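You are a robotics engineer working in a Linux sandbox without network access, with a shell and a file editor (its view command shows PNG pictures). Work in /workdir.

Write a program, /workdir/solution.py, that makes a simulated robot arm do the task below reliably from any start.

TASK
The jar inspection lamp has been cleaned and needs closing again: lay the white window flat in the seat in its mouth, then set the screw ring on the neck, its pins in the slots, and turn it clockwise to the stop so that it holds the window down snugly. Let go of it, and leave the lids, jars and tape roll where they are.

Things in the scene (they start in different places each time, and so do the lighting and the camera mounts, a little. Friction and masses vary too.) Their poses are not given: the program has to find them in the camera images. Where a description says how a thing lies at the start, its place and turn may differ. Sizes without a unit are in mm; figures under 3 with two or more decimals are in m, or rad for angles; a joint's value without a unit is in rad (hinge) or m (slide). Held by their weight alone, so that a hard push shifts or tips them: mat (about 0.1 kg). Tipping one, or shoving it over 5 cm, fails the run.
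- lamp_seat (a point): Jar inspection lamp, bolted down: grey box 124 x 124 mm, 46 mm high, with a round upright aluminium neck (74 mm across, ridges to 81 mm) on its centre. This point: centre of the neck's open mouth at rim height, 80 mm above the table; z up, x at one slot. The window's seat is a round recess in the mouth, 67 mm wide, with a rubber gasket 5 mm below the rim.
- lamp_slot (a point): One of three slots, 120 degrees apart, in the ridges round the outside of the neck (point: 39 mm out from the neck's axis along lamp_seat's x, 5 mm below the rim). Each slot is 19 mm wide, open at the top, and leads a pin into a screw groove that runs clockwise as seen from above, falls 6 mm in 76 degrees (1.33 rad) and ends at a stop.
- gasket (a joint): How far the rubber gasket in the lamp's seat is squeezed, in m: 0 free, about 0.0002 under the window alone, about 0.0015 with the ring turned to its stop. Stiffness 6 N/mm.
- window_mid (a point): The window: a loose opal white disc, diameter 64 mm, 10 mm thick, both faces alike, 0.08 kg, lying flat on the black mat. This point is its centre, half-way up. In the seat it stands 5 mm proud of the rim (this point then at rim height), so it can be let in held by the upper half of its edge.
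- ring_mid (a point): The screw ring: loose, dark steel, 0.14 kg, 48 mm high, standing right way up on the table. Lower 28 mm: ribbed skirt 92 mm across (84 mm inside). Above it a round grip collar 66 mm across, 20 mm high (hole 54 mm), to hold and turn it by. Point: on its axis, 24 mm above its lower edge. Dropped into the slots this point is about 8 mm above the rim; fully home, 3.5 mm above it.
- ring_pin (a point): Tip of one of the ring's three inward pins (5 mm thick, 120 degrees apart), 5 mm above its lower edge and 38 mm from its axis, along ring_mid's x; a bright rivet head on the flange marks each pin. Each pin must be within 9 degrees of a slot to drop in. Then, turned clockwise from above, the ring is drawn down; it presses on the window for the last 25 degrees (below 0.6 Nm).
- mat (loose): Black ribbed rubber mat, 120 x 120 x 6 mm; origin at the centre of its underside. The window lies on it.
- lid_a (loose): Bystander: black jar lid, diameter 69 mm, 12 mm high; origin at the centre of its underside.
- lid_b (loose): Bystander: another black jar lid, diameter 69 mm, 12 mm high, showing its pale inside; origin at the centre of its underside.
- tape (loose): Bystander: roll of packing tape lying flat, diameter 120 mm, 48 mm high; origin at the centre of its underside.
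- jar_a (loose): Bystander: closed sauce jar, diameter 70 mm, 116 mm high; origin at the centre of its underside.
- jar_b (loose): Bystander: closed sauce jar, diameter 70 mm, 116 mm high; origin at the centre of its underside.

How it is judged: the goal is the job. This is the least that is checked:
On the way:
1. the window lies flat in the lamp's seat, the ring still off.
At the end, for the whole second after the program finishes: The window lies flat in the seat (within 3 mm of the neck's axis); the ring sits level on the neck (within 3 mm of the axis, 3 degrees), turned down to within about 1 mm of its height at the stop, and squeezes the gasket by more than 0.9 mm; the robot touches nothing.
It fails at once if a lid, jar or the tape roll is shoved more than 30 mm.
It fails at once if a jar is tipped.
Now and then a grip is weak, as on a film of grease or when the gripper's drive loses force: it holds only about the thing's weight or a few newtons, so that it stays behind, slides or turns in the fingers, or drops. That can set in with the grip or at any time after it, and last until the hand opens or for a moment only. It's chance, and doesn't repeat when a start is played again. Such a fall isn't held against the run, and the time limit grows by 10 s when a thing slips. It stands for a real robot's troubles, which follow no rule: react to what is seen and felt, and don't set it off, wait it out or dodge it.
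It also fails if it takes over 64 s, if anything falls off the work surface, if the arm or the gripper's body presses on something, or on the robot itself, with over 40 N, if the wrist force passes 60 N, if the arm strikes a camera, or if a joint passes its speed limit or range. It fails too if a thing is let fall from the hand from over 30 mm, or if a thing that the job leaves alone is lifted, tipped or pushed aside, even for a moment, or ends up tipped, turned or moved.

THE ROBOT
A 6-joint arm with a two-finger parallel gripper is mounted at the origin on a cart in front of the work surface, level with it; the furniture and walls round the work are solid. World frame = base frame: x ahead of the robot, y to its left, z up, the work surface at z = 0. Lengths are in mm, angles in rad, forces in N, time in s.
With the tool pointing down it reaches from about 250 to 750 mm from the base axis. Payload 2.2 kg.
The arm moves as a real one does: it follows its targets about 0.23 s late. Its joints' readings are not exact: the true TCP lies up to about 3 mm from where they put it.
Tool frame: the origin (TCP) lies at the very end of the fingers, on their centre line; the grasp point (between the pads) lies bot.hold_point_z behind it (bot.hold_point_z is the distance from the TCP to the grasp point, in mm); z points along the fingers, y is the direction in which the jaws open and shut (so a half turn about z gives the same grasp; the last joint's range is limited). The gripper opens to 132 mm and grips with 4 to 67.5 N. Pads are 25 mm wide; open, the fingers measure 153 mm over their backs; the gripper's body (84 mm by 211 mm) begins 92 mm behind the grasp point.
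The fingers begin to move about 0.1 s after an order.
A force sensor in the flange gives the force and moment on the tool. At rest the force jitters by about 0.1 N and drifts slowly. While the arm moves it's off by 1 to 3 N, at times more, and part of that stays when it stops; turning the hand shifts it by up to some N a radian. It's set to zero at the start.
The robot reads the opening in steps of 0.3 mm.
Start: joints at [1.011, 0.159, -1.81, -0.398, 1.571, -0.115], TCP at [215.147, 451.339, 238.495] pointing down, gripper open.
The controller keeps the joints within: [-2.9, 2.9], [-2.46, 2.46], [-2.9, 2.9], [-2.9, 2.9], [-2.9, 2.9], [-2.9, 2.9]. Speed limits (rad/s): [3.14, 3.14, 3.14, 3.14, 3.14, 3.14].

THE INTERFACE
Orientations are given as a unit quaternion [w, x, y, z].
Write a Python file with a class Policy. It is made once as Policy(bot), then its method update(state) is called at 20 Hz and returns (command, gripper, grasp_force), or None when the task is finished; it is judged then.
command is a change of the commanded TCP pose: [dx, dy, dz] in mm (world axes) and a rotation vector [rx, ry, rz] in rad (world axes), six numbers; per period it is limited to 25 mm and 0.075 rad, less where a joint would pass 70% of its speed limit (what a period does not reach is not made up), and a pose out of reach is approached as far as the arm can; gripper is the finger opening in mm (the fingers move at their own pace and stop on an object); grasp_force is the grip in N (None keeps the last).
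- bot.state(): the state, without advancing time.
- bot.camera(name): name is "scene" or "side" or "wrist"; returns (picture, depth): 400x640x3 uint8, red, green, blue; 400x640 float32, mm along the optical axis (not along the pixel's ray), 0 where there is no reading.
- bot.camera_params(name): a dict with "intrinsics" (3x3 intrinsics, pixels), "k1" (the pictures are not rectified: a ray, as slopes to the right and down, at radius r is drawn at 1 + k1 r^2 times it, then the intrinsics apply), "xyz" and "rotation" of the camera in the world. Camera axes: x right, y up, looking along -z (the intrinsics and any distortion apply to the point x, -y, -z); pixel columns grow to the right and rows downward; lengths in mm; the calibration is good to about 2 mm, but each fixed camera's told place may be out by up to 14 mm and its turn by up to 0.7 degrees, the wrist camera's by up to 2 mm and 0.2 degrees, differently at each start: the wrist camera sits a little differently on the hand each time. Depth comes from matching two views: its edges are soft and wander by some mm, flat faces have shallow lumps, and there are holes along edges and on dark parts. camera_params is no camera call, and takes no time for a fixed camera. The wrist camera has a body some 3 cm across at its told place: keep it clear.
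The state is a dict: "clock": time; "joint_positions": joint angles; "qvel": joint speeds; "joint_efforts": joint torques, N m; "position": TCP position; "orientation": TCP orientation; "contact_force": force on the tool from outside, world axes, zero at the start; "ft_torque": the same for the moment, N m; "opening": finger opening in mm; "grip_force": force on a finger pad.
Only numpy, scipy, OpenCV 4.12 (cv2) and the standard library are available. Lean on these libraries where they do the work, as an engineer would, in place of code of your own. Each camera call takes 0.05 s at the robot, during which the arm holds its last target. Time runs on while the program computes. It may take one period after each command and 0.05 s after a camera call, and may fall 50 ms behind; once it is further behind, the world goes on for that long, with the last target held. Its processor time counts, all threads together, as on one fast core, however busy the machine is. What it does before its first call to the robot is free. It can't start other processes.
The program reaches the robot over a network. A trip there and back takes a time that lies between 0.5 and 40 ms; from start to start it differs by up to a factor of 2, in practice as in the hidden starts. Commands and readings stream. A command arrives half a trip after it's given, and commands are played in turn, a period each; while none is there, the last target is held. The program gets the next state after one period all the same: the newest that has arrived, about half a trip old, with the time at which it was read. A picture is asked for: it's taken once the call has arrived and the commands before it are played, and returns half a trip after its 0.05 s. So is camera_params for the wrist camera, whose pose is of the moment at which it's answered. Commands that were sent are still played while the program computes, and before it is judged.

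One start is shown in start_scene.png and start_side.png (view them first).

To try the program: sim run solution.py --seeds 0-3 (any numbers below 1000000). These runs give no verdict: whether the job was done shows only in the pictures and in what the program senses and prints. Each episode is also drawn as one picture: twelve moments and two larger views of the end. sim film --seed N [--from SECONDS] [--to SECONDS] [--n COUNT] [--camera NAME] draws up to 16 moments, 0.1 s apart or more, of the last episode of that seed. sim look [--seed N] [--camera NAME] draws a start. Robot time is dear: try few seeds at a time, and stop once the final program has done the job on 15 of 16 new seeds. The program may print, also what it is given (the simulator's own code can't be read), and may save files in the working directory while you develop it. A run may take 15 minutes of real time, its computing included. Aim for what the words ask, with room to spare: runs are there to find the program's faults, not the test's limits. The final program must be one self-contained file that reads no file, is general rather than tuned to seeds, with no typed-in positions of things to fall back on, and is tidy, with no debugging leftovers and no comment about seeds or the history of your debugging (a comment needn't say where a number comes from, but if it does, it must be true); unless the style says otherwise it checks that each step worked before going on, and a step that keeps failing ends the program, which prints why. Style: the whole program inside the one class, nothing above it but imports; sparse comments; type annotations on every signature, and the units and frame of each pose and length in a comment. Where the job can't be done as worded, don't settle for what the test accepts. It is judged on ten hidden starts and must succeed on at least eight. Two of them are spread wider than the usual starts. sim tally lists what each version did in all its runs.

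View /workdir/start_scene.png

View /workdir/start_side.png

```bash
cd /workdir; ls -la; sim --help; sim run --help; sim look --help; sim film --help; nproc; python3 -c "import numpy, scipy, cv2; print(numpy.__version__, scipy.__version__)"; python3 -c "import matplotlib"
```

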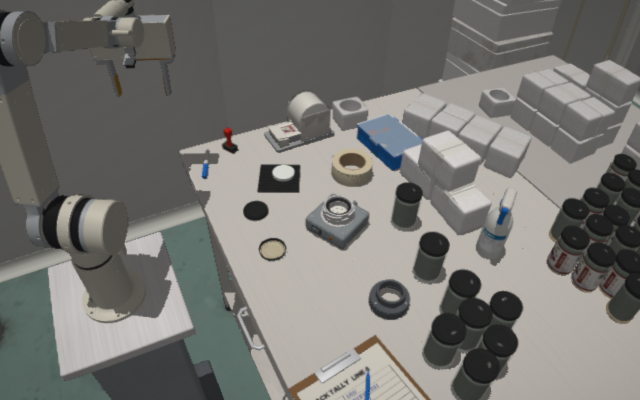

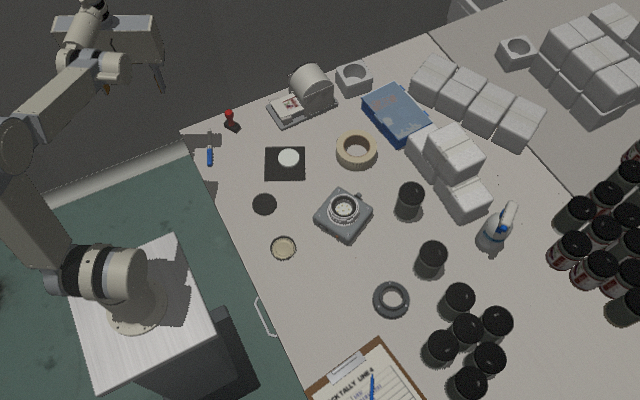

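```text
total 724
drwxr-xr-x  3 agent agent   4096 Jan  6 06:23 .
drwxr-xr-x 23 root  root    4096 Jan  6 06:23 ..
drwxr-xr-x  2 agent agent   4096 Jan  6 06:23 pics
-rw-r--r--  1 agent agent 286308 Jan  1  1970 start_scene.png
-rw-r--r--  1 agent agent 440252 Jan  1  1970 start_side.png
usage: sim [-h] {run,look,film,tally} ...

positional arguments:
  {run,look,film,tally}

options:
  -h, --help            show this help message and exit
usage: sim run [-h] [--seeds SEEDS] [--film] program

positional arguments:
  program

options:
  -h, --help     show this help message and exit
  --seeds SEEDS
  --film
usage: sim look [-h] [--seed SEED] [--camera CAMERA]

options:
  -h, --help       show this help message and exit
  --seed SEED
  --camera CAMERA
usage: sim film [-h] [--seed SEED] [--from START] [--to STOP] [--n N]
                [--camera CAMERA]

options:
  -h, --help       show this help message and exit
  --seed SEED
  --from START
  --to STOP
  --n N
  --camera CAMERA
4
2.3.5 1.16.1
Traceback (most recent call last):
  File "<string>", line 1, in <module>
    import matplotlib
ModuleNotFoundError: No module named 'matplotlib'
```

```bash
cd /workdir; for s in 0 1 2 3 4 5; do sim look --seed $s --camera side; done; sim look --seed 0 --camera wrist; ls pics
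```

```text
picture: /workdir/pics/look_1.png
picture: /workdir/pics/look_2.png
picture: /workdir/pics/look_3.png
picture: /workdir/pics/look_4.png
picture: /workdir/pics/look_5.png
picture: /workdir/pics/look_6.png
picture: /workdir/pics/look_7.png
look_1.png
look_2.png
look_3.png
look_4.png
look_5.png
look_6.png
look_7.png
```

```bash
cd /workdir; python3 -c "
import cv2,numpy as np
I=[cv2.imread(f'pics/look_{i}.png') for i in range(1,8)]
print([i.shape for i in I])
I.append(I[0]*0)
cv2.imwrite('m.png',np.vstack([np.hstack(I[i:i+2]) for i in range(0,8,2)]))"
```

View /workdir/m.png

```text
[(400, 640, 3), (400, 640, 3), (400, 640, 3), (400, 640, 3), (400, 640, 3), (400, 640, 3), (400, 640, 3)]
```

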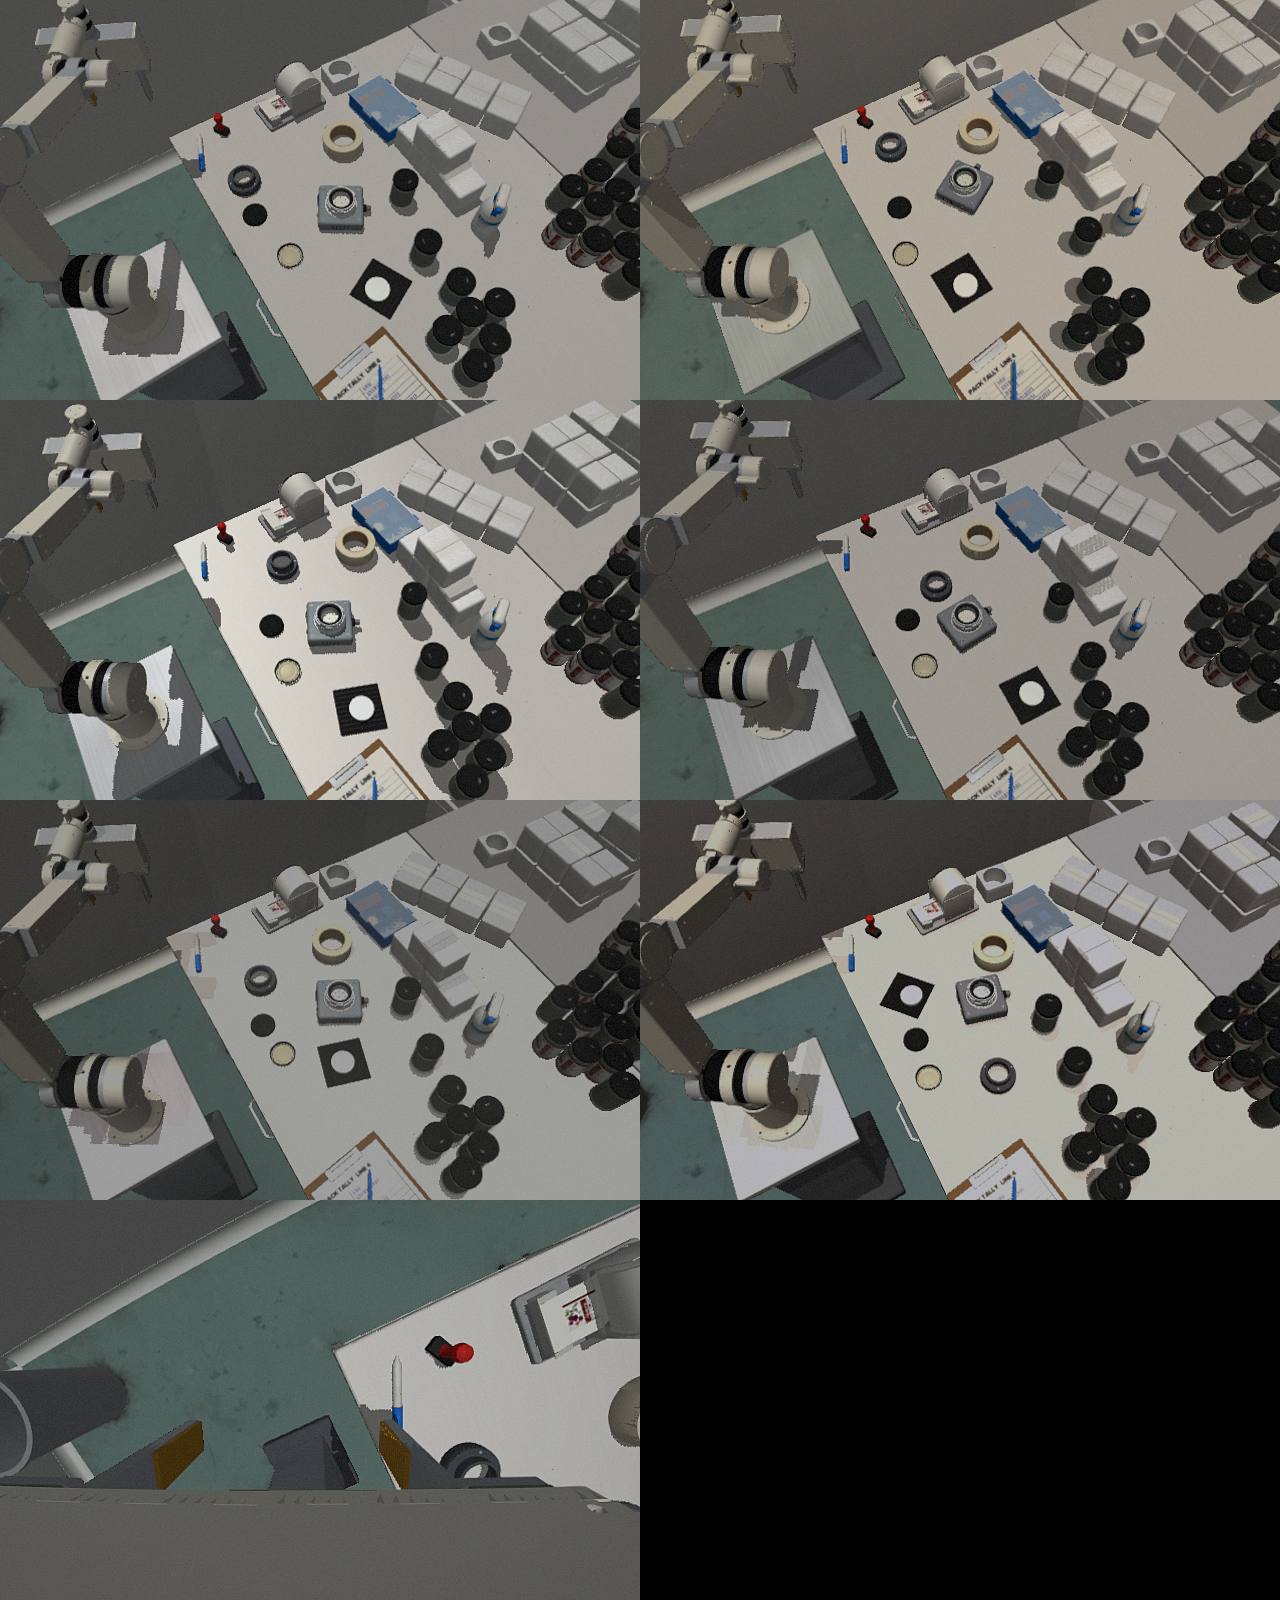

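```bash
cd /workdir; mkdir -p data; cat > probe.py <<'E'
import numpy as np, pickle, time
class Policy:
    def __init__(s,bot):
        s.bot=bot
        d={}
        print(bot.state(), bot.hold_point_z, [a for a in dir(bot) if not a.startswith('_')])
        for n in ['scene','side','wrist']:
            d[n]=(*bot.camera(n),bot.camera_params(n)); print(n,d[n][2], bot.state()['clock'])
        d['state']=bot.state()
        import glob
        pickle.dump(d,open(f"data/p{len(glob.glob('data/p*'))}.pkl",'wb'))
    def update(s,st): return None
E
sim run probe.py --seeds 0; ls data
```

```text
seed 0: ran (1.51 s)
  peaks (forces smoothed over 0.04 s; joint_speed as a share of its limit): {'wrist_N': 0.17, 'joint_speed': 0.0}
  printed:
    {'clock': 0.0, 'joint_positions': array([ 1.01138016,  0.15945278, -1.81056362, -0.39712222,  1.57079991,
           -0.11465166]), 'qvel': array([ 0.00015755, -0.00028327, -0.00108306,  0.00060015, -0.00049716,
           -0.00054794]), 'joint_efforts': array([ 3.79894205e-03, -1.57282191e+01,  1.64195068e+01, -2.99308178e+00,
           -5.84590124e-04,  3.24184879e-03]), 'position': array([214.90791213, 450.93882358, 237.63577171]), 'orientation': array([ 4.53088430e-04,  8.45648787e-01,  5.33738728e-01, -9.46022905e-04]), 'contact_force': array([0., 0., 0.]), 'ft_torque': array([-6.43646531e-05, -9.05631232e-04,  5.47825751e-04]), 'grip_force': 0.0, 'opening': 132.31699999999998} 11.5 ['MotionError', 'camera', 'camera_params', 'hold_point_z', 'state']
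    scene {'intrinsics': array([[468.93613467,   0.        , 318.1566534 ],
           [  0.        , 468.93613467, 193.39583042],
           [  0.        ,   0.        ,   1.        ]]), 'k1': -0.14040228326665558, 'xyz': array([ 123.51329058, -767.81216703,  908.05639802]), 'rotation': array([ 0.88587187,  0.38562428, -0.08854763, -0.24224833])} 0.0583
    side {'intrinsics': array([[488.27191359,   0.        , 323.63154243],
           [  0.        , 488.27191359, 197.83808184],
           [  0.        ,   0.        ,   1.        ]]), 'k1': 0.04156807437215351, 'xyz': array([ 216.98529366, -553.78740996, 1210.78117602]), 'rotation': array([ 0.92890694,  0.24788791, -0.06069596, -0.2683272 ])} 0.125
    wrist {'intrinsics': array([[278.22273302,   0.        , 315.79835381],
           [  0.        , 278.22273302, 201.76717607],
           [  0.        ,   0.        ,   1.        ]]), 'k1': -0.0388358402421308, 'xyz': array([262.08663497, 504.27717649, 436.09417939]), 'rotation': array([ 0.9693367 , -0.10833428,  0.02508587, -0.21913634])} 0.2
1 run
p0.pkl
```

```bash
cd /workdir; cat > lib.py <<'E'
import numpy as np, cv2, pickle
from scipy.spatial.transform import Rotation as Ro
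def R(q): return Ro.from_quat(q,scalar_first=True).as_matrix()
def rays(p):
    K=p['intrinsics']; u,v=np.meshgrid(np.arange(640.),np.arange(400.))
    xd=(u-K[0,2])/K[0,0]; yd=(v-K[1,2])/K[1,1]; x,y=xd.copy(),yd.copy()
    for _ in range(10):
        f=1+p['k1']*(x*x+y*y); x,y=xd/f,yd/f
    return np.stack([x,-y,-np.ones_like(x)],-1)@R(p['rotation']).T
def cloud(d,p): return p['xyz']+rays(p)*d[...,None]
def proj(P,p):
    c=(P-p['xyz'])@R(p['rotation']); x=c[...,0]/-c[...,2]; y=c[...,1]/c[...,2]
    f=1+p['k1']*(x*x+y*y); K=p['intrinsics']
    return np.stack([K[0,0]*x*f+K[0,2],K[1,1]*y*f+K[1,2]],-1)
def ortho(im,p,z,c,half,res):
    g=np.arange(-half,half,res); X,Y=np.meshgrid(c[0]+g,c[1]-g)
    uv=proj(np.stack([X,Y,X*0+z],-1),p).astype('f4')
    return cv2.remap(im,uv[...,0],uv[...,1],cv2.INTER_CUBIC)
def hcol(z,lo,hi): return cv2.applyColorMap(np.clip((z-lo)/(hi-lo)*255,0,255).astype('u1'),cv2.COLORMAP_TURBO)
E
python3 -c "
from lib import *
d=pickle.load(open('data/p0.pkl','rb'))
s=d['state'];p=d['wrist'][2];Rt=R(s['orientation'])
print(Rt.T@(p['xyz']-s['position']));print(Rt.T@R(p['rotation']))
o=[]
for n in ['scene','side','wrist']:
    im,de,p=d[n];P=cloud(de,p);h=hcol(P[...,2],-20,130);h[de==0]=0
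    o.append(np.hstack([im[...,::-1],h]))
cv2.imwrite('m.png',np.vstack(o))
im,de,p=d['side']
cv2.imwrite('m2.png',ortho(im,p,0,(500,0),500,1)[...,::-1])
"
```

View /workdir/m.png

View /workdir/m2.png

```text
[  68.03713889   19.58809731 -198.6281326 ]
[[ 4.05453342e-05  9.75739460e-01  2.18934932e-01]
 [ 9.99999570e-01 -2.42390188e-04  8.95080347e-04]
 [ 9.26432894e-04  2.18934801e-01 -9.75739050e-01]]
```

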